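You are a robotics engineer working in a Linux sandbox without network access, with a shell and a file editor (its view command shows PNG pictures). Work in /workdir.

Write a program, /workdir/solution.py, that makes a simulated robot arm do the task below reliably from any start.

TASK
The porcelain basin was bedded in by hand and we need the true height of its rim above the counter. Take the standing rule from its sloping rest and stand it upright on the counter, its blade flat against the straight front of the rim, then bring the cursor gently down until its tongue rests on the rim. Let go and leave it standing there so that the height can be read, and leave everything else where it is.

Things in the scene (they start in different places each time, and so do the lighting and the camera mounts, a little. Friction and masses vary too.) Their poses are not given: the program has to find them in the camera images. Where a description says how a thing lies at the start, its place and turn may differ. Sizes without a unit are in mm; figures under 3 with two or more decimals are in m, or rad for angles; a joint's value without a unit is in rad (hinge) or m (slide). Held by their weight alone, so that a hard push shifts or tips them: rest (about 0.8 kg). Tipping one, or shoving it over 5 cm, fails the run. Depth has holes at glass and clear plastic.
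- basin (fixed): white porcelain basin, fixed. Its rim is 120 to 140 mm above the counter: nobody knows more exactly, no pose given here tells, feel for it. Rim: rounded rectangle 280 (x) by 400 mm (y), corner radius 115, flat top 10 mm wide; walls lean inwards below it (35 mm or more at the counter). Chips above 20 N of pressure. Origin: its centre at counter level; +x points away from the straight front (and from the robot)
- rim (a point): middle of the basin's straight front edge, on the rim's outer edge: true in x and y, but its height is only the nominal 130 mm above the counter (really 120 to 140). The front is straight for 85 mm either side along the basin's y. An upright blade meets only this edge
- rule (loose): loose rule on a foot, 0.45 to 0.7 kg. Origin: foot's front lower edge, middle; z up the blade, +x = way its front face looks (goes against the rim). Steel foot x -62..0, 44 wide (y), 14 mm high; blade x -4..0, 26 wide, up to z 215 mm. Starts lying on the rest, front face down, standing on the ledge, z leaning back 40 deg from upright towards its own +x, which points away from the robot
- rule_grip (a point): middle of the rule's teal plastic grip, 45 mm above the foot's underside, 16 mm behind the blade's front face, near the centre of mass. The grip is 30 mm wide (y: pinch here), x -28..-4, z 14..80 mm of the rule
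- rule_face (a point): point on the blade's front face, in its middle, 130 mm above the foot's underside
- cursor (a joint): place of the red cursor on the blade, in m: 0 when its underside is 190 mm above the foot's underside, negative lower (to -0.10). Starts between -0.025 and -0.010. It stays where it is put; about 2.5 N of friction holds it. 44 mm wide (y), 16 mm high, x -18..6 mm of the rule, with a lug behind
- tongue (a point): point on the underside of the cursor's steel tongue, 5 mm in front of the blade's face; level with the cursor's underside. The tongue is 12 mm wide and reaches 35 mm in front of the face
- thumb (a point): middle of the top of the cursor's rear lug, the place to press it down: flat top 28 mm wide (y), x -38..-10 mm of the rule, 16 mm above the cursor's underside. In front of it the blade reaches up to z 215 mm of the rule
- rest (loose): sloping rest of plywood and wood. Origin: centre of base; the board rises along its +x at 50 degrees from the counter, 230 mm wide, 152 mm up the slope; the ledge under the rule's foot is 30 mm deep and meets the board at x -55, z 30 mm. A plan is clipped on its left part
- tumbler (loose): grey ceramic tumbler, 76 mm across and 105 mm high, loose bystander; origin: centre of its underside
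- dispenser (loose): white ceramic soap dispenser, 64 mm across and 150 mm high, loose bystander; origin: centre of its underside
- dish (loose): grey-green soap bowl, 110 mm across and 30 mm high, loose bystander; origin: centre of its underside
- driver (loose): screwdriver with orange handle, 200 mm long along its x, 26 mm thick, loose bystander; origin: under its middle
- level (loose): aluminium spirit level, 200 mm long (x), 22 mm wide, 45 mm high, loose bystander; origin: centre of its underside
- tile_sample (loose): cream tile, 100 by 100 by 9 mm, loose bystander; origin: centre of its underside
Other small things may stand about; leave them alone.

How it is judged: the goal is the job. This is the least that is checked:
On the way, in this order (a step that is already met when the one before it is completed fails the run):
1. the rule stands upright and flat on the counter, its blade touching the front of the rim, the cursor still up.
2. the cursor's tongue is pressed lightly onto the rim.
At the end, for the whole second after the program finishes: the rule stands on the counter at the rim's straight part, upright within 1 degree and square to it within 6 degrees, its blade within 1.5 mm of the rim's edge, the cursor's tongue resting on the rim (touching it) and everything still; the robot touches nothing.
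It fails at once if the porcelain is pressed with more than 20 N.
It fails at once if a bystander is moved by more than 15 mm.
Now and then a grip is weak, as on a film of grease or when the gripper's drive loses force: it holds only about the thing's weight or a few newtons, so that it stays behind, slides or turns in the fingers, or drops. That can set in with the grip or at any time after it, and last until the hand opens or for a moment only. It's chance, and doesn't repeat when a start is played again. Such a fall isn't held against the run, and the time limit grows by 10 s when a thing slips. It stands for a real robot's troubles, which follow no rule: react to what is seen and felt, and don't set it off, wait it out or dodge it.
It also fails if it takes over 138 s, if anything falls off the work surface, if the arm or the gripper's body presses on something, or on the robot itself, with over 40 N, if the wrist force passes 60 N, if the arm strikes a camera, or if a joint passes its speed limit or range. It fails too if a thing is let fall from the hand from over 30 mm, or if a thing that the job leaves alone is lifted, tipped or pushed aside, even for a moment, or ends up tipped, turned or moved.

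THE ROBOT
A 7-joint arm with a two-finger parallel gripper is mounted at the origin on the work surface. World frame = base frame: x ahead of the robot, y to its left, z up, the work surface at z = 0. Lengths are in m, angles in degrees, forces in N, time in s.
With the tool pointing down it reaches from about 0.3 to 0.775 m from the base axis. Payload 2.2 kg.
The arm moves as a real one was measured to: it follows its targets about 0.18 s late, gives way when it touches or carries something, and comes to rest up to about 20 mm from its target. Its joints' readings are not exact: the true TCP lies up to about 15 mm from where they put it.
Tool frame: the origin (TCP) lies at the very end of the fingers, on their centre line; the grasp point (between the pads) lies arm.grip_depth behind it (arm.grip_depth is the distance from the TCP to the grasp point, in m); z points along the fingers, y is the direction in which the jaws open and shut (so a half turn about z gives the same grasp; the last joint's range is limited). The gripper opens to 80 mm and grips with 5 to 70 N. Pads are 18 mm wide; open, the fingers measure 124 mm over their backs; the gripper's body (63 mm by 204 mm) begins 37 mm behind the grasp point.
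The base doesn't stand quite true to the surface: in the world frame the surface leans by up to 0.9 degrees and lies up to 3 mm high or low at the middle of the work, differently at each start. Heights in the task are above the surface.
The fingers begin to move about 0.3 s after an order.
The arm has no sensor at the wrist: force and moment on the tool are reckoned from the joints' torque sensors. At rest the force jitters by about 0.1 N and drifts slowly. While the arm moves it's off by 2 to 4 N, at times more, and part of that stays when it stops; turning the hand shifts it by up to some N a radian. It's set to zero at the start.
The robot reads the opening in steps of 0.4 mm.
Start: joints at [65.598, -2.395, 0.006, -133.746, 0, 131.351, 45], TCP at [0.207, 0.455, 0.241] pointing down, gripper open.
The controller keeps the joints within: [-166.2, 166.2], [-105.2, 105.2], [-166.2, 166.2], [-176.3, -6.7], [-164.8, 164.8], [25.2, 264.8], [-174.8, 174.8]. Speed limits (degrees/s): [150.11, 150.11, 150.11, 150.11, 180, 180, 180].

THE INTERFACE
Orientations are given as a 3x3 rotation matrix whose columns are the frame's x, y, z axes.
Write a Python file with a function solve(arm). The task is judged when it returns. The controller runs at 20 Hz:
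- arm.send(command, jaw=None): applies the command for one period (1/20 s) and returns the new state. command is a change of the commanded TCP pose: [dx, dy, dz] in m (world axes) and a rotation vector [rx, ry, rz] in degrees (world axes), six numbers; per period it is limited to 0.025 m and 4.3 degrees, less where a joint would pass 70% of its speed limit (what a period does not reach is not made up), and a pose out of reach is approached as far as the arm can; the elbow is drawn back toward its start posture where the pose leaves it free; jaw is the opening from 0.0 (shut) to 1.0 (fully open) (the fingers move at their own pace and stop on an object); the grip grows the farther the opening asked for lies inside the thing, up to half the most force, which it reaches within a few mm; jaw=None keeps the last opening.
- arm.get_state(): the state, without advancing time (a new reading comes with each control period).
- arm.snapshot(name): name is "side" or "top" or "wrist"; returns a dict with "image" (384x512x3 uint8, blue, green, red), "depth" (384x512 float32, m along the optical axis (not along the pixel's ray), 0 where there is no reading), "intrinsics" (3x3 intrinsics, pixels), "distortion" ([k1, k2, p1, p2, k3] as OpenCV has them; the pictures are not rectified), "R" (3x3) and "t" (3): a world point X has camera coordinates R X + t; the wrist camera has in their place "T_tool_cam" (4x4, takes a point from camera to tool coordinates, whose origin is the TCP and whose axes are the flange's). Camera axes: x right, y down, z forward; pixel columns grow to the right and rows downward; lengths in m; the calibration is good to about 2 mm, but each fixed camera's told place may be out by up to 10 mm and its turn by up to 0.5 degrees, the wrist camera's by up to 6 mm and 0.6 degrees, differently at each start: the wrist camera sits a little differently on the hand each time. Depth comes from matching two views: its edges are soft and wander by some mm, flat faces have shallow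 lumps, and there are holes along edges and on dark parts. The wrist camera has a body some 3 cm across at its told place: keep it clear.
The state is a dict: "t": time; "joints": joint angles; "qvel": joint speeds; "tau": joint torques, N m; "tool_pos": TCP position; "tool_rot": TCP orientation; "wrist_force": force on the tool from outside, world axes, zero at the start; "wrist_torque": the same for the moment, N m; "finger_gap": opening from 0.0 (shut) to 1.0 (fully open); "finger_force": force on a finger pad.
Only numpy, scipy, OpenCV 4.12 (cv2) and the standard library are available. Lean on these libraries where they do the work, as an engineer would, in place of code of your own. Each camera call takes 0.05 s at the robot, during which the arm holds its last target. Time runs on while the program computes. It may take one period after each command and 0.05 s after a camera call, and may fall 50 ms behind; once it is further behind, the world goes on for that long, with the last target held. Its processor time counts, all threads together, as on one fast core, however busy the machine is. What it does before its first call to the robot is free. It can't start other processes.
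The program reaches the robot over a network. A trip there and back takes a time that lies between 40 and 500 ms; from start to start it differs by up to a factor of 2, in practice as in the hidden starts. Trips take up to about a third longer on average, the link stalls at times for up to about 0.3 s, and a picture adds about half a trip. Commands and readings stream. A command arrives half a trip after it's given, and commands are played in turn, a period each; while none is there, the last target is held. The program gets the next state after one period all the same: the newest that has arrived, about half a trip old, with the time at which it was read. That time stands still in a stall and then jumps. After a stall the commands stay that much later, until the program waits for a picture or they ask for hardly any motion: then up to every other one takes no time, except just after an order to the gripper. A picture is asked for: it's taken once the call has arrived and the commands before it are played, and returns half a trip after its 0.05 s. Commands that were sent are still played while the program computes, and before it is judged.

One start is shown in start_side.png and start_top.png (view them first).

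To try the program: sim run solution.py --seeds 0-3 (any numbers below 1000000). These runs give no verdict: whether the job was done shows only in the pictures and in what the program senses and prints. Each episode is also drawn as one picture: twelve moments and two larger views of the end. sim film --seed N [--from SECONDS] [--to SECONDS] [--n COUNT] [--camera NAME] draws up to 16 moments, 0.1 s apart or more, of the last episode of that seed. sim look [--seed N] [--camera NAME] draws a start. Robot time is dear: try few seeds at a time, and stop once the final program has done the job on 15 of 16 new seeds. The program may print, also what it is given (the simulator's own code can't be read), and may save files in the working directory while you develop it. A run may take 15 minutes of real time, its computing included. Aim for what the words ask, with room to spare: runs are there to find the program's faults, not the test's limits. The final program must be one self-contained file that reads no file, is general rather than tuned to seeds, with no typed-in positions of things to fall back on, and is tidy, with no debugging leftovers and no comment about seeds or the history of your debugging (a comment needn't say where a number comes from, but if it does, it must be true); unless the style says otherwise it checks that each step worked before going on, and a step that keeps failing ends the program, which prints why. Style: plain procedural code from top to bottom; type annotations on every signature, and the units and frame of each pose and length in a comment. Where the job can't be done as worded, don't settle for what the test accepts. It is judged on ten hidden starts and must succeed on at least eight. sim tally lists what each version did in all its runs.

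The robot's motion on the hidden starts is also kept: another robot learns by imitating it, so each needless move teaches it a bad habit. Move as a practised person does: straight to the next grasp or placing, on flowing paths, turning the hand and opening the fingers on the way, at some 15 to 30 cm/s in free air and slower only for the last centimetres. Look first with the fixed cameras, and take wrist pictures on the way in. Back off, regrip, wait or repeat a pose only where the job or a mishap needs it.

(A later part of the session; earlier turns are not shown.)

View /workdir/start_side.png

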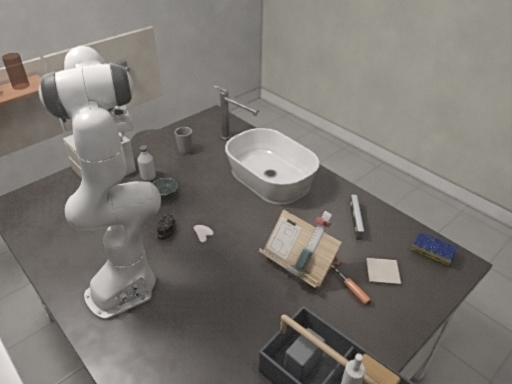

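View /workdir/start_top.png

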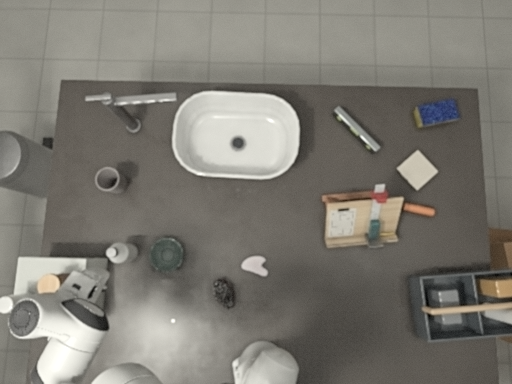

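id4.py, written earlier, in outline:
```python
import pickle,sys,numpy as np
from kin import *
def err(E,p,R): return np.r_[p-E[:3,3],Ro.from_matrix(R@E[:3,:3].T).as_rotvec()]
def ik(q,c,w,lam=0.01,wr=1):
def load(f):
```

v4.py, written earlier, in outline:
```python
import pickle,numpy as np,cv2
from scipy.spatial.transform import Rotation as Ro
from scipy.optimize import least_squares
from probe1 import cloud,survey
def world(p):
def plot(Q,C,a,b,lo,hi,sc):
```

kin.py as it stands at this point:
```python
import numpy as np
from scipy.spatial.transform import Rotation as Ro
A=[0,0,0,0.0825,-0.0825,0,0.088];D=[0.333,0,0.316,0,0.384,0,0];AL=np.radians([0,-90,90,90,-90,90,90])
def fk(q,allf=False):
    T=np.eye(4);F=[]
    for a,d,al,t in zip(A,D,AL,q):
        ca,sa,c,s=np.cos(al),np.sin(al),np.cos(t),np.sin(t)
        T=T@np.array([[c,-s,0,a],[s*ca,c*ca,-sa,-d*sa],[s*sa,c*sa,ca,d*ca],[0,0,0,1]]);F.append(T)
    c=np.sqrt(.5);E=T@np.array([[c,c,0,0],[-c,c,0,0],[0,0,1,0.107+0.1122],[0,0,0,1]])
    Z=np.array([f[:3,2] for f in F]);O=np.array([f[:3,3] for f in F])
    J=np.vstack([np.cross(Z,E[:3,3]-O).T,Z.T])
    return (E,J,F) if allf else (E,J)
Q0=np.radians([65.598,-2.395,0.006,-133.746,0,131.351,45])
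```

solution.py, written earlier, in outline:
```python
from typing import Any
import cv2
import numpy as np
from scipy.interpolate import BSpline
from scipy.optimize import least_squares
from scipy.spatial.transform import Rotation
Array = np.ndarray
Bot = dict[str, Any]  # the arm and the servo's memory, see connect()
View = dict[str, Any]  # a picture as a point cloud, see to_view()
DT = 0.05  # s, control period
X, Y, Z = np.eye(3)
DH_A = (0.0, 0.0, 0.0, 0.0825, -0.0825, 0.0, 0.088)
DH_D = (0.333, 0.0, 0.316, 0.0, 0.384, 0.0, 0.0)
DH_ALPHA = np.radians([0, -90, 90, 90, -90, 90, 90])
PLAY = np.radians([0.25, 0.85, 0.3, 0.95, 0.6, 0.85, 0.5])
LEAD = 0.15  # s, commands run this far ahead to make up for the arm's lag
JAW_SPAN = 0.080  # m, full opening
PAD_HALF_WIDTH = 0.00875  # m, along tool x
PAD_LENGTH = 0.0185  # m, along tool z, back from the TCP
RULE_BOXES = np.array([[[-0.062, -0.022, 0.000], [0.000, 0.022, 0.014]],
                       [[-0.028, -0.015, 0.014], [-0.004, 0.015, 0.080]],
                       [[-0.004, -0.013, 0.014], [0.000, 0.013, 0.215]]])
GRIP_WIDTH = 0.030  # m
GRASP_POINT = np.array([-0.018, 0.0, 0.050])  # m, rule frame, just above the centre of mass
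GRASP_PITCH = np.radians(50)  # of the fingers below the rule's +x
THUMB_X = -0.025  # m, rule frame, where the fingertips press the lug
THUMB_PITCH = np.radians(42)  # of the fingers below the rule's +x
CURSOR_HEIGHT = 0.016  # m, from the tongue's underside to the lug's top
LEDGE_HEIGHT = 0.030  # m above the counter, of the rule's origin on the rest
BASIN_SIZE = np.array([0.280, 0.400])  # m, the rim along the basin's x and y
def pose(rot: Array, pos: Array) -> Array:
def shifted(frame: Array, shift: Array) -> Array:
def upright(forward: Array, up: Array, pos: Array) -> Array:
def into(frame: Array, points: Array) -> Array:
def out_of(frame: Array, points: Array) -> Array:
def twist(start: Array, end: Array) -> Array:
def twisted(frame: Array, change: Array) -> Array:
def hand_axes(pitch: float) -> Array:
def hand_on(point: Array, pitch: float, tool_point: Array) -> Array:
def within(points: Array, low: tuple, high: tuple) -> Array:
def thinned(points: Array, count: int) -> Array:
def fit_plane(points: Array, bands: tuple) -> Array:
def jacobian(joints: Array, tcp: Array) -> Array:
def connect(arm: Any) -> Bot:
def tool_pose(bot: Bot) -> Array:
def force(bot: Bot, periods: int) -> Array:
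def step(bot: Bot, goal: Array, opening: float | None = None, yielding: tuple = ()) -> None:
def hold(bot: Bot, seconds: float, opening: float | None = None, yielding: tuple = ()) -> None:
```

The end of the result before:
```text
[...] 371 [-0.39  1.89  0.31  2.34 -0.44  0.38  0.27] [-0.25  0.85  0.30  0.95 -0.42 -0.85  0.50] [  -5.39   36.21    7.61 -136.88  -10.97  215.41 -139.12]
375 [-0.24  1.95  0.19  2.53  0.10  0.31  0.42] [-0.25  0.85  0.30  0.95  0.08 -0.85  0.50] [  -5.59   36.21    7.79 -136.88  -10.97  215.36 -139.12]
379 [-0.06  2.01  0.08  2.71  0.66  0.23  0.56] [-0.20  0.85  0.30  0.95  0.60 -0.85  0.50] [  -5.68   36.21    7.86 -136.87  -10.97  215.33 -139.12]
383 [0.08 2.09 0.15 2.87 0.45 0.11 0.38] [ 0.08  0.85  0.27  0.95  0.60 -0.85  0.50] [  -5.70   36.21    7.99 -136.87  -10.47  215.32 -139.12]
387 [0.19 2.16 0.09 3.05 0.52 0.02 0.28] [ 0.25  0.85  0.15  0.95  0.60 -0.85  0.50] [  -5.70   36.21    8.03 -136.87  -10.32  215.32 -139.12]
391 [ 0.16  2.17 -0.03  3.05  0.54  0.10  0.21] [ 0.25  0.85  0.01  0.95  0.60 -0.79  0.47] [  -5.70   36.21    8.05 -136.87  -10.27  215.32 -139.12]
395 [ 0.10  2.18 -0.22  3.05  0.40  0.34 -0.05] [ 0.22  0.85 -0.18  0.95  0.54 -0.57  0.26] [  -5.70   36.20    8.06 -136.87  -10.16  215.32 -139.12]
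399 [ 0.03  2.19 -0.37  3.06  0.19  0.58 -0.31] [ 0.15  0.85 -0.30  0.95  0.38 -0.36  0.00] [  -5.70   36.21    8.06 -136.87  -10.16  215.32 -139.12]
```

```bash
cd /workdir; cat > id5.py <<'E'
from id4 import *
from scipy.optimize import least_squares
def get(f):
    if 'p1' in f:
        log,pics=pickle.load(open(f,'rb'));P=[(log[0][2]['tool_pos'],log[0][2]['tool_rot'])]+[l[:2] for l in log]
        C=[np.r_[b[0]-a[0],Ro.from_matrix(b[1]@a[1].T).as_rotvec(degrees=True)] for a,b in zip(P,P[1:])];S=[l[2] for l in log];br=[p['i'] for p in pics]
    else:
        L=pickle.load(open(f,'rb'));C=[s[0] for s in L['steps']];S=[s[2] for s in L['steps']];br=[s[1] for s in L['shots']]
    return C,S,br
def prep(f,hi):
    C,S,br=get(f);Q=np.radians(emu(C,np.array([0,1,1,1,1,1,0])*.033));T=np.array([s['t'] for s in S])
    segs=[]
    for a,b in zip(br,br[1:]+[len(C)]):
        b=min(b,hi)
        if b-a<15: continue
        t0=np.percentile(T[a:b]-.05*np.arange(b-a),85);E=[fk(q)[0] for q in Q[max(a-1,0):b]] if a else [fk(Q[0])[0]]+[fk(q)[0] for q in Q[:b]]
        # target pose error seen from the measured pose, as joint windup, for several delays
        rows=[]
        for i in range(a,b):
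            if i>a and T[i]==T[i-1]: continue
            q=np.radians(S[i]['joints']);Em,J=fk(q);Jp=J.T@np.linalg.inv(J@J.T+1e-5*np.eye(6));k=(T[i]-t0)/.05
            W=[]
            for d in range(0,14):
                x=np.clip(k-d+1,0,len(E)-1.001);j=int(x);e=err(Em,E[j][:3,3],E[j][:3,:3])*(1-x+j)+(x-j)*err(Em,E[j+1][:3,3],E[j+1][:3,:3]);W.append(Jp@e)
            rows.append((i,np.array(W),J,np.radians(S[i]['qvel'])))
        segs.append(rows)
    return segs
if __name__=='__main__':
 for f,hi in (('data/p1_0.pkl',500),('data/r_23ade3d0.pkl',160)):
  segs=prep(f,hi);rows=sum(segs,[])
  for j in (1,3,5):
    for d in range(3,11):
        R=[r for r in rows if np.radians(.4)<abs(r[3][j])<np.radians(12)]
        y=np.degrees([r[1][d][j] for r in R]);v=np.degrees([r[3][j] for r in R]);A=np.c_[v,np.sign(v),np.ones(len(v))]
        c=np.linalg.lstsq(A,y,rcond=None)[0];r1=np.std(A@c-y)
        JJ=np.degrees([(r[2][:3].T@r[2][:3]@r[1][d])[j] for r in R]);JR=np.degrees([(r[2][3:].T@r[2][3:]@r[1][d])[j] for r in R]);JV=np.degrees([(r[2][:3].T@r[2][:3]@r[3])[j] for r in R]);JW=np.degrees([(r[2][3:].T@r[2][3:]@r[3])[j] for r in R])
        B=np.c_[A,-JJ,-JR,JV,JW];c2=np.linalg.lstsq(B,y,rcond=None)[0]
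        print(f[5:9],j+1,d,len(R),c,'%.2f'%r1,c2,'%.2f'%np.std(B@c2-y))
E
python3 id5.py
```

```text
p1_0 2 3 137 [ 0.53  2.90 -1.85] 3.51 [ 0.86  1.29 -0.59 -9.38 -0.29 -5.74  0.07] 1.56
p1_0 2 4 137 [ 0.50  2.58 -1.62] 3.01 [ 0.78  1.16 -0.44 -9.12 -0.26 -5.13  0.05] 1.38
p1_0 2 5 137 [ 0.46  2.28 -1.41] 2.54 [ 0.70  1.04 -0.33 -8.76 -0.24 -4.49  0.04] 1.21
p1_0 2 6 137 [ 0.42  2.00 -1.22] 2.09 [ 0.62  0.93 -0.24 -8.26 -0.20 -3.82  0.03] 1.06
p1_0 2 7 137 [ 0.38  1.74 -1.06] 1.67 [ 0.54  0.85 -0.19 -7.58 -0.16 -3.15  0.02] 0.91
p1_0 2 8 137 [ 0.34  1.51 -0.91] 1.29 [ 0.47  0.79 -0.17 -6.67 -0.10 -2.47  0.02] 0.77
p1_0 2 9 137 [ 0.30  1.30 -0.78] 0.96 [ 0.40  0.75 -0.19 -5.49 -0.04 -1.82  0.02] 0.64
p1_0 2 10 137 [ 0.26  1.12 -0.67] 0.70 [ 0.34  0.72 -0.24 -4.12  0.03 -1.24  0.02] 0.52
p1_0 4 3 187 [ 0.37  2.93 -1.93] 2.08 [ 0.33  2.90 -2.09 -0.89 -0.24 -0.50 -0.06] 2.02
p1_0 4 4 187 [ 0.36  2.62 -1.59] 1.83 [ 0.33  2.62 -1.76 -0.66 -0.17 -0.38 -0.02] 1.78
p1_0 4 5 187 [ 0.35  2.33 -1.28] 1.59 [ 0.32  2.35 -1.43 -0.42 -0.08 -0.29  0.02] 1.54
p1_0 4 6 187 [ 0.33  2.06 -1.00] 1.36 [ 0.31  2.09 -1.10 -0.17  0.02 -0.21  0.06] 1.31
p1_0 4 7 187 [ 0.31  1.82 -0.74] 1.16 [ 0.29  1.86 -0.79  0.11  0.13 -0.15  0.09] 1.09
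p1_0 4 8 187 [ 0.28  1.60 -0.51] 0.97 [ 0.28  1.66 -0.48  0.43  0.25 -0.09  0.11] 0.88
p1_0 4 9 187 [ 0.26  1.42 -0.32] 0.80 [ 0.25  1.49 -0.21  0.77  0.35 -0.06  0.12] 0.69
p1_0 4 10 187 [ 0.23  1.26 -0.16] 0.66 [ 0.22  1.35  0.02  1.07  0.41 -0.05  0.11] 0.53
p1_0 6 3 92 [0.42 0.61 1.21] 3.00 [ 0.53  1.21  0.15  9.45 -0.90  6.22 -0.59] 1.36
p1_0 6 4 92 [0.39 0.69 0.99] 2.52 [ 0.49  1.11  0.09  9.11 -0.91  5.54 -0.54] 1.16
p1_0 6 5 92 [0.35 0.76 0.80] 2.08 [ 0.44  1.01  0.03  8.70 -0.92  4.85 -0.48] 0.97
p1_0 6 6 92 [0.32 0.81 0.63] 1.66 [ 0.39  0.92 -0.02  8.21 -0.93  4.15 -0.43] 0.79
p1_0 6 7 92 [0.28 0.85 0.48] 1.29 [ 0.34  0.83 -0.07  7.67 -0.93  3.46 -0.38] 0.63
p1_0 6 8 92 [0.24 0.88 0.36] 0.96 [ 0.29  0.78 -0.10  7.11 -0.90  2.80 -0.33] 0.48
p1_0 6 9 92 [0.20 0.90 0.27] 0.68 [ 0.23  0.75 -0.12  6.54 -0.82  2.16 -0.26] 0.35
p1_0 6 10 92 [0.16 0.91 0.19] 0.47 [ 0.18  0.78 -0.11  5.93 -0.68  1.54 -0.19] 0.26
r_23 2 3 31 [0.58 3.13 0.26] 2.82 [ 0.38  2.87  1.21 -4.58 -0.06 -5.08 -0.06] 1.72
r_23 2 4 31 [0.55 2.85 0.29] 2.61 [ 0.35  2.55  1.21 -4.71 -0.26 -4.61 -0.11] 1.49
r_23 2 5 31 [0.52 2.46 0.24] 2.39 [ 0.34  2.14  1.14 -5.06 -0.45 -4.17 -0.13] 1.23
r_23 2 6 31 [0.48 2.09 0.16] 2.15 [ 0.33  1.80  1.09 -5.48 -0.55 -3.76 -0.10] 0.98
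r_23 2 7 31 [0.43 1.82 0.08] 1.90 [ 0.32  1.63  1.10 -5.96 -0.50 -3.47 -0.03] 0.71
r_23 2 8 31 [0.38 1.61 0.03] 1.63 [ 0.29  1.52  1.05 -6.40 -0.36 -3.14  0.03] 0.47
r_23 2 9 31 [0.32 1.44 0.01] 1.36 [ 0.25  1.40  1.02 -6.41 -0.30 -2.69  0.05] 0.31
r_23 2 10 31 [ 0.27  1.27 -0.00] 1.08 [ 0.20  1.24  0.56 -6.62  0.17 -2.12  0.08] 0.27
r_23 4 3 72 [ 0.54  1.34 -0.79] 2.17 [ 0.35  0.51 -0.12 -4.36  0.42 -1.17  0.31] 1.52
r_23 4 4 72 [ 0.51  1.16 -0.60] 1.88 [ 0.36  0.44 -0.05 -4.06  0.48 -1.06  0.29] 1.37
r_23 4 5 72 [ 0.48  0.99 -0.45] 1.59 [ 0.36  0.38  0.04 -3.74  0.56 -0.96  0.27] 1.19
r_23 4 6 72 [ 0.44  0.85 -0.32] 1.30 [ 0.36  0.33  0.15 -3.44  0.65 -0.87  0.26] 1.01
r_23 4 7 72 [ 0.39  0.74 -0.21] 1.04 [ 0.34  0.33  0.28 -3.19  0.77 -0.79  0.25] 0.81
r_23 4 8 72 [ 0.34  0.66 -0.13] 0.82 [ 0.30  0.36  0.43 -3.10  0.91 -0.74  0.24] 0.62
r_23 4 9 72 [ 0.29  0.60 -0.07] 0.63 [ 0.24  0.45  0.55 -3.07  1.06 -0.67  0.22] 0.44
r_23 4 10 72 [ 0.24  0.53 -0.08] 0.51 [ 0.19  0.54  0.50 -2.94  1.04 -0.58  0.16] 0.34
r_23 6 3 65 [0.42 0.59 1.35] 2.11 [ 0.44 -0.69  1.03  4.11 -1.35  4.92 -0.53] 1.38
r_23 6 4 65 [0.36 0.69 1.24] 1.82 [ 0.40 -0.57  0.97  3.85 -1.30  4.42 -0.50] 1.18
r_23 6 5 65 [0.31 0.77 1.12] 1.52 [ 0.36 -0.44  0.89  3.85 -1.24  4.05 -0.46] 0.99
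r_23 6 6 65 [0.26 0.84 1.02] 1.21 [ 0.31 -0.25  0.83  3.93 -1.15  3.67 -0.42] 0.82
r_23 6 7 65 [0.21 0.90 0.93] 0.92 [ 0.26 -0.01  0.79  3.76 -0.99  3.15 -0.36] 0.67
r_23 6 8 65 [0.17 0.92 0.85] 0.67 [ 0.21  0.32  0.82  2.84 -0.70  2.29 -0.26] 0.54
r_23 6 9 65 [0.13 0.90 0.80] 0.50 [ 0.15  0.67  0.89  1.47 -0.27  1.30 -0.14] 0.43
r_23 6 10 65 [0.09 0.87 0.76] 0.43 [ 0.12  0.76  0.88  1.06 -0.16  1.00 -0.12] 0.35
```

```bash
cd /workdir; sed -i 's/for d in range(0,14)/for d in range(0,20)/; s/for d in range(3,11)/for d in range(10,16)/; s/for j in (1,3,5)/for j in (1,3,5,4,6)/' id5.py; python3 id5.py; python3 - <<'E'
import pickle,numpy as np
np.set_printoptions(precision=2,suppress=True,linewidth=200)
for f in ('23ade3d0','3fd1fd83'):
    L=pickle.load(open(f'/workdir/data/r_{f}.pkl','rb'));T=np.array([s[2]['t'] for s in L['steps']])
    print([(i,round(T[i-1],2),round(s['t'],2),round(T[min(i,len(T)-1)],2)) for n,i,p,s in L['shots']])
    print((T-.05*np.arange(len(T)))[:130])
E
```

```text
p1_0 2 10 137 [ 0.26  1.12 -0.67] 0.70 [ 0.34  0.72 -0.24 -4.12  0.03 -1.24  0.02] 0.52
p1_0 2 11 137 [ 0.22  0.97 -0.59] 0.51 [ 0.28  0.68 -0.28 -2.84  0.11 -0.82  0.04] 0.41
p1_0 2 12 137 [ 0.17  0.85 -0.52] 0.43 [ 0.23  0.59 -0.25 -2.21  0.19 -0.61  0.06] 0.34
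p1_0 2 13 137 [ 0.13  0.76 -0.48] 0.45 [ 0.19  0.45 -0.15 -2.43  0.25 -0.51  0.08] 0.31
p1_0 2 14 137 [ 0.08  0.70 -0.46] 0.51 [ 0.14  0.31 -0.02 -3.01  0.29 -0.41  0.09] 0.32
p1_0 2 15 137 [ 0.03  0.67 -0.46] 0.56 [ 0.10  0.21  0.07 -3.45  0.30 -0.26  0.10] 0.33
p1_0 4 10 187 [ 0.23  1.26 -0.16] 0.66 [ 0.22  1.35  0.02  1.07  0.41 -0.05  0.11] 0.53
p1_0 4 11 187 [ 0.19  1.13 -0.03] 0.55 [ 0.19  1.23  0.17  1.25  0.41 -0.07  0.08] 0.42
p1_0 4 12 187 [0.15 1.03 0.06] 0.47 [ 0.15  1.12  0.24  1.12  0.35 -0.11  0.06] 0.36
p1_0 4 13 187 [0.11 0.96 0.11] 0.43 [ 0.11  1.00  0.23  0.50  0.26 -0.14  0.03] 0.36
p1_0 4 14 187 [0.06 0.92 0.13] 0.42 [ 0.06  0.89  0.17 -0.41  0.18 -0.11  0.01] 0.37
p1_0 4 15 187 [0.02 0.90 0.10] 0.42 [ 0.01  0.82  0.09 -1.06  0.12 -0.03  0.01] 0.38
p1_0 6 10 92 [0.16 0.91 0.19] 0.47 [ 0.18  0.78 -0.11  5.93 -0.68  1.54 -0.19] 0.26
p1_0 6 11 92 [0.11 0.92 0.14] 0.34 [ 0.12  0.80 -0.07  5.45 -0.53  1.06 -0.14] 0.19
p1_0 6 12 92 [0.07 0.93 0.10] 0.29 [ 0.09  0.73 -0.06  5.75 -0.59  0.93 -0.14] 0.18
p1_0 6 13 92 [0.02 0.92 0.08] 0.30 [ 0.06  0.60 -0.10  6.79 -0.84  0.95 -0.15] 0.19
p1_0 6 14 92 [-0.03  0.91  0.07] 0.33 [ 0.02  0.52 -0.14  7.67 -1.01  0.82 -0.13] 0.20
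p1_0 6 15 92 [-0.07  0.89  0.07] 0.37 [-0.02  0.47 -0.16  8.41 -1.14  0.57 -0.08] 0.23
p1_0 5 10 123 [ 0.20  1.05 -0.52] 0.97 [ 0.20  1.57 -0.61 12.65 -0.17  1.44 -0.04] 0.77
p1_0 5 11 123 [ 0.15  0.99 -0.42] 0.95 [ 0.14  1.49 -0.45 12.50 -0.07  1.01 -0.02] 0.79
p1_0 5 12 123 [ 0.09  0.92 -0.31] 0.95 [ 0.08  1.42 -0.27 12.82  0.00  0.64 -0.00] 0.82
p1_0 5 13 123 [ 0.04  0.86 -0.20] 0.92 [ 0.01  1.35 -0.09 13.46  0.05  0.26  0.00] 0.80
p1_0 5 14 123 [-0.02  0.81 -0.12] 0.82 [-0.05  1.27  0.05 13.66  0.00 -0.18  0.01] 0.71
p1_0 5 15 123 [-0.08  0.75 -0.09] 0.66 [-0.11  1.16  0.10 12.40 -0.22 -0.57  0.05] 0.57
p1_0 7 10 146 [0.20 1.38 1.12] 0.60 [ 0.21  1.32  1.08 -0.00 -0.17 -0.00 -0.02] 0.59
p1_0 7 11 146 [0.16 1.20 0.85] 0.61 [ 0.17  1.09  0.81 -0.00 -0.24 -0.00 -0.02] 0.61
p1_0 7 12 146 [0.12 1.04 0.61] 0.64 [ 0.13  0.56  0.50 -0.00 -0.89  0.00 -0.05] 0.63
p1_0 7 13 146 [0.08 0.89 0.39] 0.65 [ 0.10 -0.08  0.19 -0.00 -1.83  0.00 -0.02] 0.61
p1_0 7 14 146 [0.04 0.78 0.20] 0.61 [ 0.04 -0.32  0.02  0.00 -2.11  0.00  0.07] 0.53
p1_0 7 15 146 [-0.00  0.69  0.05] 0.56 [-0.02 -0.13 -0.05  0.00 -1.67  0.00  0.14] 0.47
r_23 2 10 31 [ 0.27  1.27 -0.00] 1.08 [ 0.20  1.24  0.56 -6.62  0.17 -2.12  0.08] 0.27
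r_23 2 11 31 [ 0.23  1.12 -0.04] 0.84 [ 0.14  1.19  0.08 -6.45  0.78 -1.61  0.08] 0.26
r_23 2 12 31 [ 0.18  0.97 -0.09] 0.68 [ 0.12  1.11  0.05 -4.97  0.84 -1.22  0.05] 0.29
r_23 2 13 31 [ 0.13  0.81 -0.16] 0.62 [ 0.10  1.09  0.80 -4.12 -0.01 -1.16  0.11] 0.36
r_23 2 14 31 [ 0.09  0.64 -0.25] 0.64 [ 0.07  1.11  1.53 -2.93 -0.84 -1.19  0.22] 0.42
r_23 2 15 31 [ 0.04  0.50 -0.36] 0.66 [ 0.08  0.88  1.00  0.23 -0.31 -1.36  0.21] 0.49
r_23 4 10 72 [ 0.24  0.53 -0.08] 0.51 [ 0.19  0.54  0.50 -2.94  1.04 -0.58  0.16] 0.34
r_23 4 11 72 [ 0.19  0.47 -0.10] 0.51 [ 0.17  0.41  0.40 -3.40  0.76 -0.62  0.10] 0.33
r_23 4 12 72 [ 0.13  0.42 -0.13] 0.57 [ 0.15  0.26  0.37 -3.91  0.59 -0.59  0.07] 0.27
r_23 4 13 72 [ 0.08  0.40 -0.16] 0.58 [ 0.11  0.20  0.32 -4.01  0.49 -0.44  0.04] 0.22
r_23 4 14 72 [ 0.03  0.37 -0.21] 0.58 [ 0.06  0.20  0.30 -4.14  0.50 -0.25  0.02] 0.21
r_23 4 15 72 [-0.02  0.34 -0.29] 0.59 [-0.01  0.24  0.32 -4.40  0.61  0.00 -0.01] 0.21
r_23 6 10 65 [0.09 0.87 0.76] 0.43 [ 0.12  0.76  0.88  1.06 -0.16  1.00 -0.12] 0.35
r_23 6 11 65 [0.05 0.85 0.75] 0.43 [ 0.13  0.49  0.77  2.14 -0.58  1.47 -0.22] 0.32
r_23 6 12 65 [0.01 0.80 0.75] 0.45 [ 0.13  0.23  0.63  4.15 -1.06  1.87 -0.27] 0.31
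r_23 6 13 65 [-0.02  0.73  0.77] 0.45 [ 0.13  0.09  0.48  6.72 -1.45  1.95 -0.26] 0.28
r_23 6 14 65 [-0.04  0.62  0.80] 0.46 [ 0.10  0.09  0.38  8.83 -1.62  1.64 -0.21] 0.24
r_23 6 15 65 [-0.05  0.48  0.82] 0.49 [ 0.04  0.13  0.36 10.22 -1.61  1.11 -0.13] 0.23
r_23 5 10 78 [0.23 2.01 1.91] 1.34 [  0.13   2.37   3.13 -22.53   0.24  -0.56   0.02] 0.49
r_23 5 11 78 [0.17 1.68 1.64] 1.09 [  0.10   1.98   2.67 -22.53   0.20   0.12   0.01] 0.37
r_23 5 12 78 [0.10 1.33 1.33] 0.86 [  0.06   1.58   2.16 -19.92   0.09   0.87  -0.00] 0.28
r_23 5 13 78 [0.05 0.97 1.03] 0.62 [  0.00   1.18   1.63 -13.54  -0.03   1.23   0.00] 0.22
r_23 5 14 78 [-0.01  0.61  0.73] 0.41 [-0.08  0.77  1.07 -2.52 -0.04  0.37  0.03] 0.19
r_23 5 15 78 [-0.07  0.28  0.46] 0.29 [-0.15  0.33  0.59  3.59  0.16 -1.24  0.07] 0.18
r_23 7 10 15 [ 0.13  0.82 -0.74] 0.04 [ 0.09  0.48 -0.68  0.00 -0.50 -0.00 -0.02] 0.03
r_23 7 11 15 [ 0.07  0.44 -0.33] 0.04 [ 0.10 -0.23 -0.44  0.00 -1.13 -0.00 -0.10] 0.02
r_23 7 12 15 [ 0.05  0.11 -0.03] 0.04 [ 0.02 -0.20 -0.24  0.00 -0.92 -0.00  0.02] 0.01
r_23 7 13 15 [-0.02  0.13 -0.00] 0.09 [-0.11 -0.12 -0.31  0.00 -1.19 -0.00  0.13] 0.02
r_23 7 14 15 [-0.02  0.11 -0.04] 0.13 [-0.17 -0.01 -0.34  0.00 -1.15 -0.00  0.20] 0.01
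r_23 7 15 15 [-0.02  0.05 -0.08] 0.18 [-0.19  0.03 -0.37  0.00 -1.10 -0.00  0.23] 0.01
[(0, np.float64(25.58), 0.48, np.float64(0.53)), (83, np.float64(4.62), 5.4, np.float64(5.5)), (229, np.float64(12.78), 13.54, np.float64(13.66)), (400, np.float64(22.15), 22.94, np.float64(22.98)), (453, np.float64(25.58), 26.37, np.float64(25.58))]
[0.53 0.53 0.52 0.52 0.52 0.51 0.51 0.51 0.53 0.53 0.53 0.56 0.56 0.54 0.53 0.52 0.52 0.57 0.57 0.57 0.57 0.57 0.53 0.52 0.52 0.52 0.49 0.49 0.49 0.57 0.58 0.56 0.56 0.56 0.57 0.57 0.57 0.53 0.53
 0.53 0.53 0.51 0.51 0.51 0.55 0.55 0.53 0.5  0.5  0.5  0.58 0.57 0.53 0.51 0.51 0.51 0.5  0.5  0.5  0.54 0.54 0.57 0.57 0.57 0.57 0.58 0.57 0.52 0.5  0.5  0.5  0.54 0.54 0.57 0.57 0.57 0.54 0.54
 0.54 0.57 0.57 0.57 0.52 1.35 1.32 1.28 1.28 1.28 1.37 1.37 1.32 1.31 1.31 1.31 1.36 1.36 1.32 1.27 1.27 1.27 1.36 1.36 1.38 1.38 1.36 1.31 1.31 1.31 1.31 1.38 1.38 1.37 1.37 1.36 1.33 1.33 1.33
 1.35 1.35 1.35 1.37 1.37 1.38 1.38 1.38 1.36 1.34 1.34 1.34 1.36]
[(0, np.float64(36.79), 0.48, np.float64(0.58)), (88, np.float64(4.92), 5.64, np.float64(5.75)), (235, np.float64(13.04), 13.83, np.float64(13.93)), (434, np.float64(23.87), 24.61, np.float64(24.66)), (492, np.float64(27.51), 28.3, np.float64(28.3)), (661, np.float64(36.79), 37.62, np.float64(36.79))]
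[0.58 0.57 0.58 0.57 0.57 0.57 0.57 0.58 0.58 0.58 0.54 0.53 0.53 0.53 0.57 0.57 0.54 0.52 0.53 0.53 0.58 0.58 0.54 0.54 0.54 0.54 0.55 0.55 0.57 0.57 0.58 0.57 0.57 0.57 0.56 0.56 0.56 0.58 0.58
 0.58 0.56 0.56 0.56 0.58 0.57 0.58 0.57 0.57 0.57 0.58 0.58 0.58 0.58 0.58 0.58 0.57 0.57 0.57 0.57 0.57 0.58 0.54 0.49 0.47 0.47 0.47 0.58 0.57 0.57 0.58 0.54 0.52 0.52 0.52 0.56 0.56 0.56 0.56
 0.56 0.58 0.58 0.58 0.56 0.56 0.56 0.57 0.57 0.57 1.35 1.35 1.33 1.33 1.32 1.32 1.34 1.34 1.33 1.28 1.25 1.25 1.25 1.32 1.32 1.33 1.33 1.33 1.31 1.31 1.31 1.35 1.35 1.33 1.33 1.33 1.35 1.35 1.35
 1.36 1.36 1.36 1.35 1.35 1.35 1.33 1.33 1.33 1.33 1.28 1.25 1.25]
```

```bash
cd /workdir; cat > id6.py <<'E'
from id5 import *
from multiprocessing import Pool
import itertools
D=[get(f) for f in ('data/p1_0.pkl','data/p1_1.pkl','data/r_23ade3d0.pkl')]
def ik2(q,c,w,lam,its,mode):
    E,J=fk(q);p=E[:3,3]+c[:3];R=Ro.from_rotvec(c[3:],degrees=True).as_matrix()@E[:3,:3];q1=q.copy()
    if mode=='pre': q1=q1+w*(Q0-q)
    for it in range(its):
        E,J=fk(q1);Jp=J.T@np.linalg.inv(J@J.T+lam**2*np.eye(6))
        d=Jp@err(E,p,R)
        if it==0 and mode=='svd': n=np.linalg.svd(J)[2][-1]; d+=n*(n@(w*(Q0-q)))
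        if it==0 and mode=='dls': d+=(np.eye(7)-Jp@J)@(w*(Q0-q))
        q1=q1+d
    d=q1-q; return q+d/max(1,np.max(abs(d)/VL))
def ev(a):
    w0,k,lam,its,mode=a;r=[]
    for C,S,br in D:
        q=np.radians(S[0]['joints']);Q=[]
        for c in C: q=ik2(q,c,np.array(w0)*k,lam,its,mode);Q.append(q)
        Q=np.degrees(Q);M=np.array([s['joints'] for s in S]);ok=np.ones(len(M),bool)
        for b in br: ok[b:b+20]=False
        r.append(min(np.sqrt(np.mean((np.roll(Q,d,0)-M)[ok][:,[0,2,4,6]]**2)) for d in (12,13,14,15)))
    return sum(r),np.array(r),a
if __name__=='__main__':
  with Pool(4) as p: res=p.map(ev,list(itertools.product([(0,1,1,1,1,1,0),(0,0,1,0,1,0,0),(0,1,1,1,1,0,0)],(.028,.035,.042,.05),(.002,.02,.05),(4,),('svd','dls'))))
  for r in sorted(res,key=lambda r:r[0])[:16]: print(r)
E
OMP_NUM_THREADS=1 python3 id6.py
python3 - <<'E'
import pickle,numpy as np
from solution import *
np.set_printoptions(precision=2,suppress=True)
L=pickle.load(open('data/r_23ade3d0.pkl','rb'));b=L['bot'];site=b['dbg'][0]
class A:
    def snapshot(s,n): return sh[2]
    def get_state(s): return sh[3]
from v4 import plot
ims=[]
for sh in L['shots'][2:]:
    b['arm']=A();v=look_from_wrist(b);Q=into(site,v['points'])*1000;C=cv2.cvtColor(v['hsv'][None],cv2.COLOR_HSV2BGR)[0]
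    m=abs(Q[:,1])<60;ims.append(plot(Q[m],C[m],0,2,(-75,-10),(50,220),5))
cv2.imwrite('pics/a.png',np.hstack(ims))
E
```

View /workdir/pics/a.png

```text
(np.float64(8.654260648171391), array([3.75, 2.17, 2.73]), ((0, 0, 1, 0, 1, 0, 0), 0.042, 0.002, 4, 'svd'))
(np.float64(8.654308244483468), array([3.75, 2.17, 2.73]), ((0, 0, 1, 0, 1, 0, 0), 0.042, 0.002, 4, 'dls'))
(np.float64(8.664270705477088), array([3.77, 2.16, 2.73]), ((0, 0, 1, 0, 1, 0, 0), 0.042, 0.02, 4, 'dls'))
(np.float64(8.665807456133095), array([3.77, 2.16, 2.73]), ((0, 0, 1, 0, 1, 0, 0), 0.042, 0.02, 4, 'svd'))
(np.float64(8.810904594296805), array([3.99, 2.24, 2.58]), ((0, 1, 1, 1, 1, 0, 0), 0.042, 0.02, 4, 'dls'))
(np.float64(8.811672404484485), array([3.99, 2.24, 2.58]), ((0, 1, 1, 1, 1, 0, 0), 0.042, 0.02, 4, 'svd'))
(np.float64(8.813776183571907), array([3.99, 2.24, 2.58]), ((0, 1, 1, 1, 1, 0, 0), 0.042, 0.002, 4, 'svd'))
(np.float64(8.813849295611067), array([3.99, 2.24, 2.58]), ((0, 1, 1, 1, 1, 0, 0), 0.042, 0.002, 4, 'dls'))
(np.float64(8.895291918960318), array([3.34, 1.89, 3.67]), ((0, 1, 1, 1, 1, 0, 0), 0.035, 0.02, 4, 'dls'))
(np.float64(8.899678898096742), array([3.34, 1.89, 3.67]), ((0, 1, 1, 1, 1, 0, 0), 0.035, 0.02, 4, 'svd'))
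(np.float64(8.949028635151455), array([3.54, 1.61, 3.80]), ((0, 1, 1, 1, 1, 1, 0), 0.035, 0.002, 4, 'svd'))
(np.float64(8.94909076770435), array([3.54, 1.61, 3.80]), ((0, 1, 1, 1, 1, 1, 0), 0.035, 0.002, 4, 'dls'))
(np.float64(8.954989140577766), array([3.52, 1.63, 3.81]), ((0, 1, 1, 1, 1, 1, 0), 0.035, 0.02, 4, 'dls'))
(np.float64(8.957970955252442), array([3.52, 1.62, 3.81]), ((0, 1, 1, 1, 1, 1, 0), 0.035, 0.02, 4, 'svd'))
(np.float64(8.958517876620734), array([3.35, 1.92, 3.68]), ((0, 1, 1, 1, 1, 0, 0), 0.035, 0.002, 4, 'svd'))
(np.float64(8.958550438791468), array([3.35, 1.92, 3.68]), ((0, 1, 1, 1, 1, 0, 0), 0.035, 0.002, 4, 'dls'))
```

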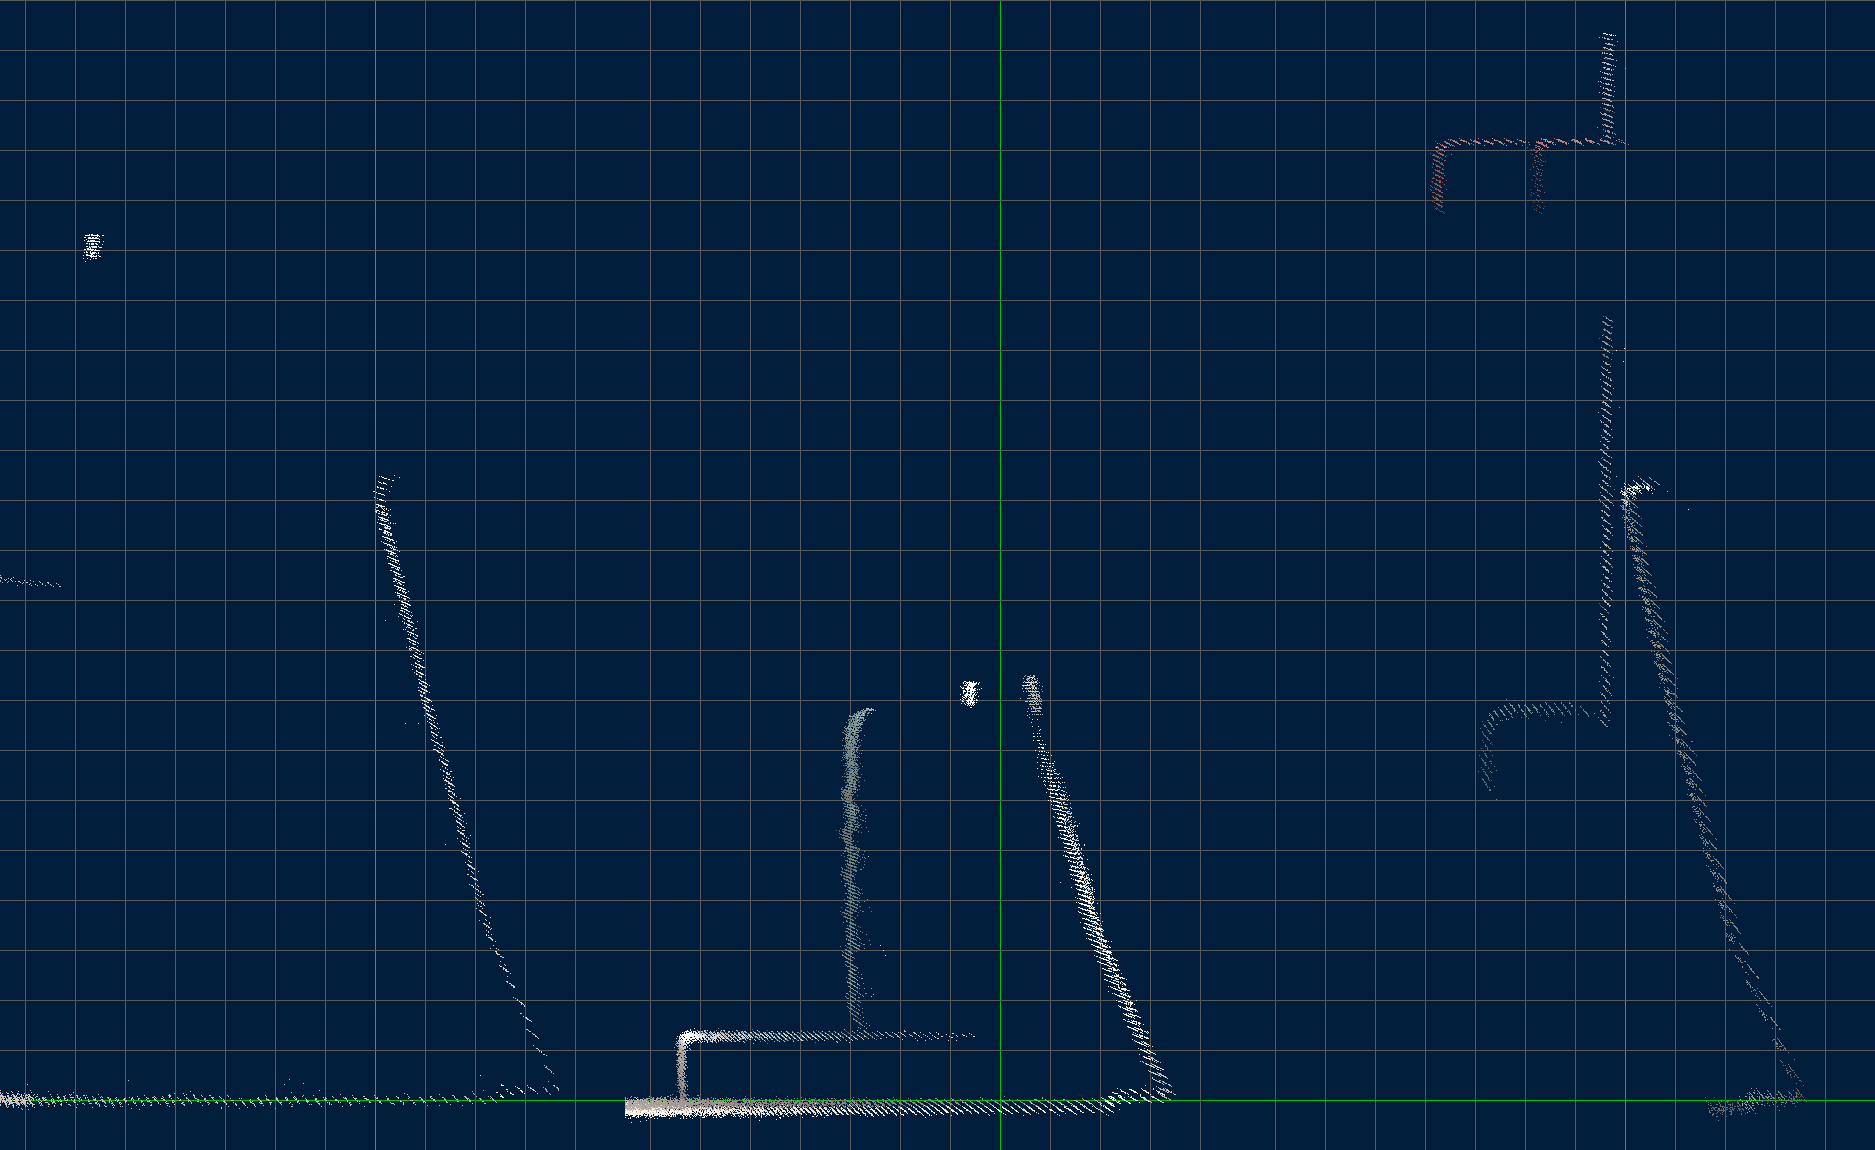

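```bash
cd /workdir; cat > plan3.py <<'E'
import numpy as np,sys,pickle
from kin import A,D,AL,Q0,fk
import solution as so
from solution import pose,shifted,twist,twisted,X,Y,Z,Rotation,hand_on,upright,facing_out,azimuth_of,about_base,into,out_of
from multiprocessing import Pool
np.set_printoptions(precision=2,suppress=True,linewidth=220)
VL=np.radians([150.11]*4+[180]*3)*0.7*0.05
c_=np.sqrt(.5);TE=np.array([[c_,c_,0,0],[-c_,c_,0,0],[0,0,1,0.2192],[0,0,0,1]])
def bfk(q):
    n=len(q);T=np.tile(np.eye(4),(n,1,1));Zs=[];Os=[]
    for j in range(7):
        ca,sa,c,s=np.cos(AL[j]),np.sin(AL[j]),np.cos(q[:,j]),np.sin(q[:,j]);M=np.zeros((n,4,4))
        M[:,0,0]=c;M[:,0,1]=-s;M[:,0,3]=A[j];M[:,1,0]=s*ca;M[:,1,1]=c*ca;M[:,1,2]=-sa;M[:,1,3]=-D[j]*sa;M[:,2,0]=s*sa;M[:,2,1]=c*sa;M[:,2,2]=ca;M[:,2,3]=D[j]*ca;M[:,3,3]=1
        T=T@M;Zs.append(T[:,:3,2]);Os.append(T[:,:3,3])
    E=T@TE;Zs=np.stack(Zs,1);Os=np.stack(Os,1)
    return E,np.concatenate([np.cross(Zs,E[:,None,:3,3]-Os),Zs],2).transpose(0,2,1)
def brun(q,P,w):
    n=max(map(len,P));P=np.array([p+[p[-1]]*(n-len(p)) for p in P]);out=[q]
    for i in range(n):
        q1=q.copy()
        for it in range(2):
            E,J=bfk(q1);M=P[:,i,:3,:3]@E[:,:3,:3].transpose(0,2,1)
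            e=np.c_[P[:,i,:3,3]-E[:,:3,3],(M[:,2,1]-M[:,1,2])/2,(M[:,0,2]-M[:,2,0])/2,(M[:,1,0]-M[:,0,1])/2]
            Jt=J.transpose(0,2,1);Jp=Jt@np.linalg.inv(J@Jt+1e-5*np.eye(6));q1=q1+(Jp@e[...,None])[...,0]
            if it==0: q1=q1+((np.eye(7)-Jp@J)@(w*(Q0-q))[...,None])[...,0]
        q=q1;out.append(q)
    return np.array(out).transpose(1,0,2)
def path(start,guides,v,ramp=.6): return so.path({'goals':[start]},guides,v,ramp)
GR=hand_on(so.GRASP_POINT,so.GRASP_PITCH,-.0088*Z)
def rot(T,axis,ang): return twisted(T,np.r_[0,0,0,axis*ang])
def scenes(n,seed=3):
    rng=np.random.default_rng(seed);S=[]
    for i in range(n):
        g=np.array([rng.uniform(.32,.44),rng.uniform(-.37,-.22)]);g*=max(1,.42/np.linalg.norm(g));rel=rng.uniform(0,40);yaw=np.arctan2(g[1],g[0])+np.radians(rel)
        rule=pose(Rotation.from_euler('ZY',[yaw,np.radians(40)]).as_matrix(),np.r_[g,.03]);rule[:2,3]-=rule[:2,:3]@[-.028,0,.055]
        b=np.array([rng.uniform(.67,.77),rng.uniform(.03,.2),0]);by=np.radians(rng.uniform(-5,19));f=np.array([np.cos(by),np.sin(by),0]);site=upright(f,Z,b-.14*f)
        w=np.array([(0,1,1,1,1,1,0),(0,0,1,0,1,0,0)][i%2])*rng.uniform(.025,.05)
        S.append(dict(rule=rule,site=site,w=w,rel=rel))
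    return S
def approach(S):
    st=fk(Q0)[0];P=[]
    for s in S:
        g=s['rule']@GR;above=s['rule']@shifted(GR,-0.07*GR[:3,2]+0.012*GR[:3,0]);a=azimuth_of(g)
        above=rot(above,-Z,np.radians(max(0,s['rel']-20)));g=rot(g,about_base(a,1,0),np.radians(max(0,s['rel']-30))/2.5*SG)
        mid=twisted(st,.6*twist(st,above));mid[:3,3]=about_base((azimuth_of(st)+a)/2,.47,.24)
        p=path(st,[mid,shifted(above,.11*Z),above],.28);P.append(p+[above]*3+path(above,[shifted(g,.04*Z),g],.12,.5)+[g]*25);s['g']=g
    Q=brun(np.tile(Q0,(len(S),1)),P,np.array([s['w'] for s in S]))
    for s,q,p in zip(S,Q,P): s['q']=q[len(p)];s['qa']=q[:len(p)]
SG=1
RP=np.array([[x,y,z] for x,z in((0,0),(-.062,0),(0,.05),(0,.1),(0,.13),(0,.16),(.035,.165),(.02,.165)) for y in(-.022,.022)])
def carry(s,x):
    h1,d2,z2,p2,m2,f3,r3,z3,p3,ze=x;g=s['g'];end=s['site']@shifted(GR,np.array([-.05,0,ze]))
    c2=shifted(g,z2*Z+d2*s['rule'][:3,1]);o=facing_out(azimuth_of(c2),np.radians(p2),0,0);c2[:3,:3]=twisted(g,m2*twist(g,o))[:3,:3]
    a=azimuth_of(c2)*(1-f3)+azimuth_of(end)*f3
    return path(g,[shifted(g,h1*Z),c2,facing_out(a,np.radians(p3),np.hypot(*end[:2,3])+r3,z3),end],.25)
def clear(s,P):
    pts=np.array([out_of(T@np.linalg.inv(GR),RP) for T in P]);far=np.array([np.linalg.norm(T[:3,3]-P[0][:3,3])>.07 for T in P]);pts=pts[far].reshape(-1,3)
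    l=into(s['rule'],pts);flat=into(upright(s['rule'][:3,2],Z,s['rule'][:3,3]),pts)
    dr=np.max([-l[:,0]-.008,abs(l[:,1]-.03)-.125,pts[:,2]-.155,flat[:,0]-.14],0)
    dl=np.max([abs(l[:,1]-.03)-.125,pts[:,2]-.055],0);l=into(s['site'],pts)
    return min(dr.min(),dl.min()),np.maximum(-l[:,0],l[:,2]-.14).min(),pts[:,2].min()
def ev(x,full=False):
    P=[carry(s,x) for s in S];C=np.array([clear(s,p) for s,p in zip(S,P)]);T=np.mean([len(p) for p in P])/20
    P=[p+[p[-1]]*3+path(p[-1],[s['site']@GR],.1) for s,p in zip(S,P)]
    Q=brun(np.array([s['q'] for s in S]),P,np.array([s['w'] for s in S]));d=abs(np.diff(Q,axis=1))
    tr=np.degrees(d[:,:,[0,2,4,6]].sum((1,2)));sp=(d/VL).max((1,2));q7=np.degrees(-Q[:,:,6].min(1));q4=np.degrees(-Q[:,:,3].min())
    cost=tr.mean()+.5*tr.max()+200*np.maximum(sp-.6,0).mean()+100*max(sp.max()-.7,0)+10*max(0,q7.max()-172.5)+10*max(0,q4-170)+2e4*np.maximum([.022,.04,.035]-C.min(0),0).sum()+40*T
    if full: print('travel',tr.mean(),tr.max(),'speed',sp.mean(),sp.max(),'q7',q7.max(),'q4',q4,'q5',np.degrees(abs(Q[:,:,4]).max()),'clear',C.min(0)*1000,'T',T)
    return cost
if __name__=='__main__':
    S=scenes(40)
    for SG in (-1,1):
        approach(S);print(SG,[(round(s['rel']),round(np.degrees(s['qa'][:,6].min())),round(np.degrees(s['q'][6]))) for s in S if s['rel']>25],max((abs(np.diff(s['qa'],axis=0))/VL).max() for s in S))
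    SG=min((-1,1),key=lambda g:(globals().update(SG=g),approach(S),-min(s['q'][6] for s in S))[2]);approach(S);print('SG',SG)
    rng=np.random.default_rng(0)
    for m in ([.08,.17,.08,85,.8,.9,-.03,.12,75,.06],[.09,.1,.14,70,1,.5,-.08,.21,42,.07]):
        m=np.array(m);sd=np.array([.02,.04,.02,8,.25,.2,.03,.025,10,.01])
        with Pool(4) as p:
            for it in range(12):
                Xs=m+sd*rng.standard_normal((48,10));Xs[:,9]=np.clip(Xs[:,9],.05,.09);Xs[:,0]=np.maximum(Xs[:,0],.05);c=np.array(p.map(ev,Xs));e=Xs[np.argsort(c)[:8]];m=e.mean(0);sd=.6*sd+.45*e.std(0)
        print(m.round(3).tolist(),ev(m,True))
E
OMP_NUM_THREADS=1 timeout 3000 python3 plan3.py
```

```text
-1 [(32, -175, -171), (30, -173, -169), (31, -178, -174), (34, -173, -170), (27, -176, -171), (30, -176, -171), (34, -177, -173), (40, -178, -175), (31, -179, -175), (31, -179, -174), (27, -171, -167), (27, -176, -171), (26, -169, -165), (35, -170, -168), (32, -176, -172), (36, -172, -169), (27, -171, -167), (35, -172, -169)] 0.779738457764427
1 [(32, -179, -174), (30, -173, -169), (31, -180, -176), (34, -180, -176), (27, -176, -171), (30, -176, -171), (34, -182, -178), (40, -194, -191), (31, -180, -175), (31, -180, -175), (27, -171, -167), (27, -176, -171), (26, -169, -165), (35, -181, -178), (32, -178, -174), (36, -183, -180), (27, -171, -167), (35, -178, -175)] 0.779738457764427
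SG -1
travel 165.46578230165557 288.8676269645338 speed 0.6627396932997484 1.2616377313259524 q7 174.689204678206 q4 165.85278949280405 q5 25.82083500412715 clear [27.38 41.24 35.95] T 3.1462499999999998
[0.141, 0.283, 0.11, 84.74, 0.47, 1.082, -0.082, 0.048, 71.123, 0.057] 537.5959885685041
travel 183.17137821316402 311.52280217762916 speed 0.5372246940188791 0.718540868776601 q7 174.689204678206 q4 183.17934101976275 q5 58.88785187433132 clear [24.2 50.  71.2] T 3.3575000000000004
[0.157, 0.143, 0.169, 56.622, 0.82, 0.477, -0.147, 0.269, 39.692, 0.071] 631.6779890933283
```

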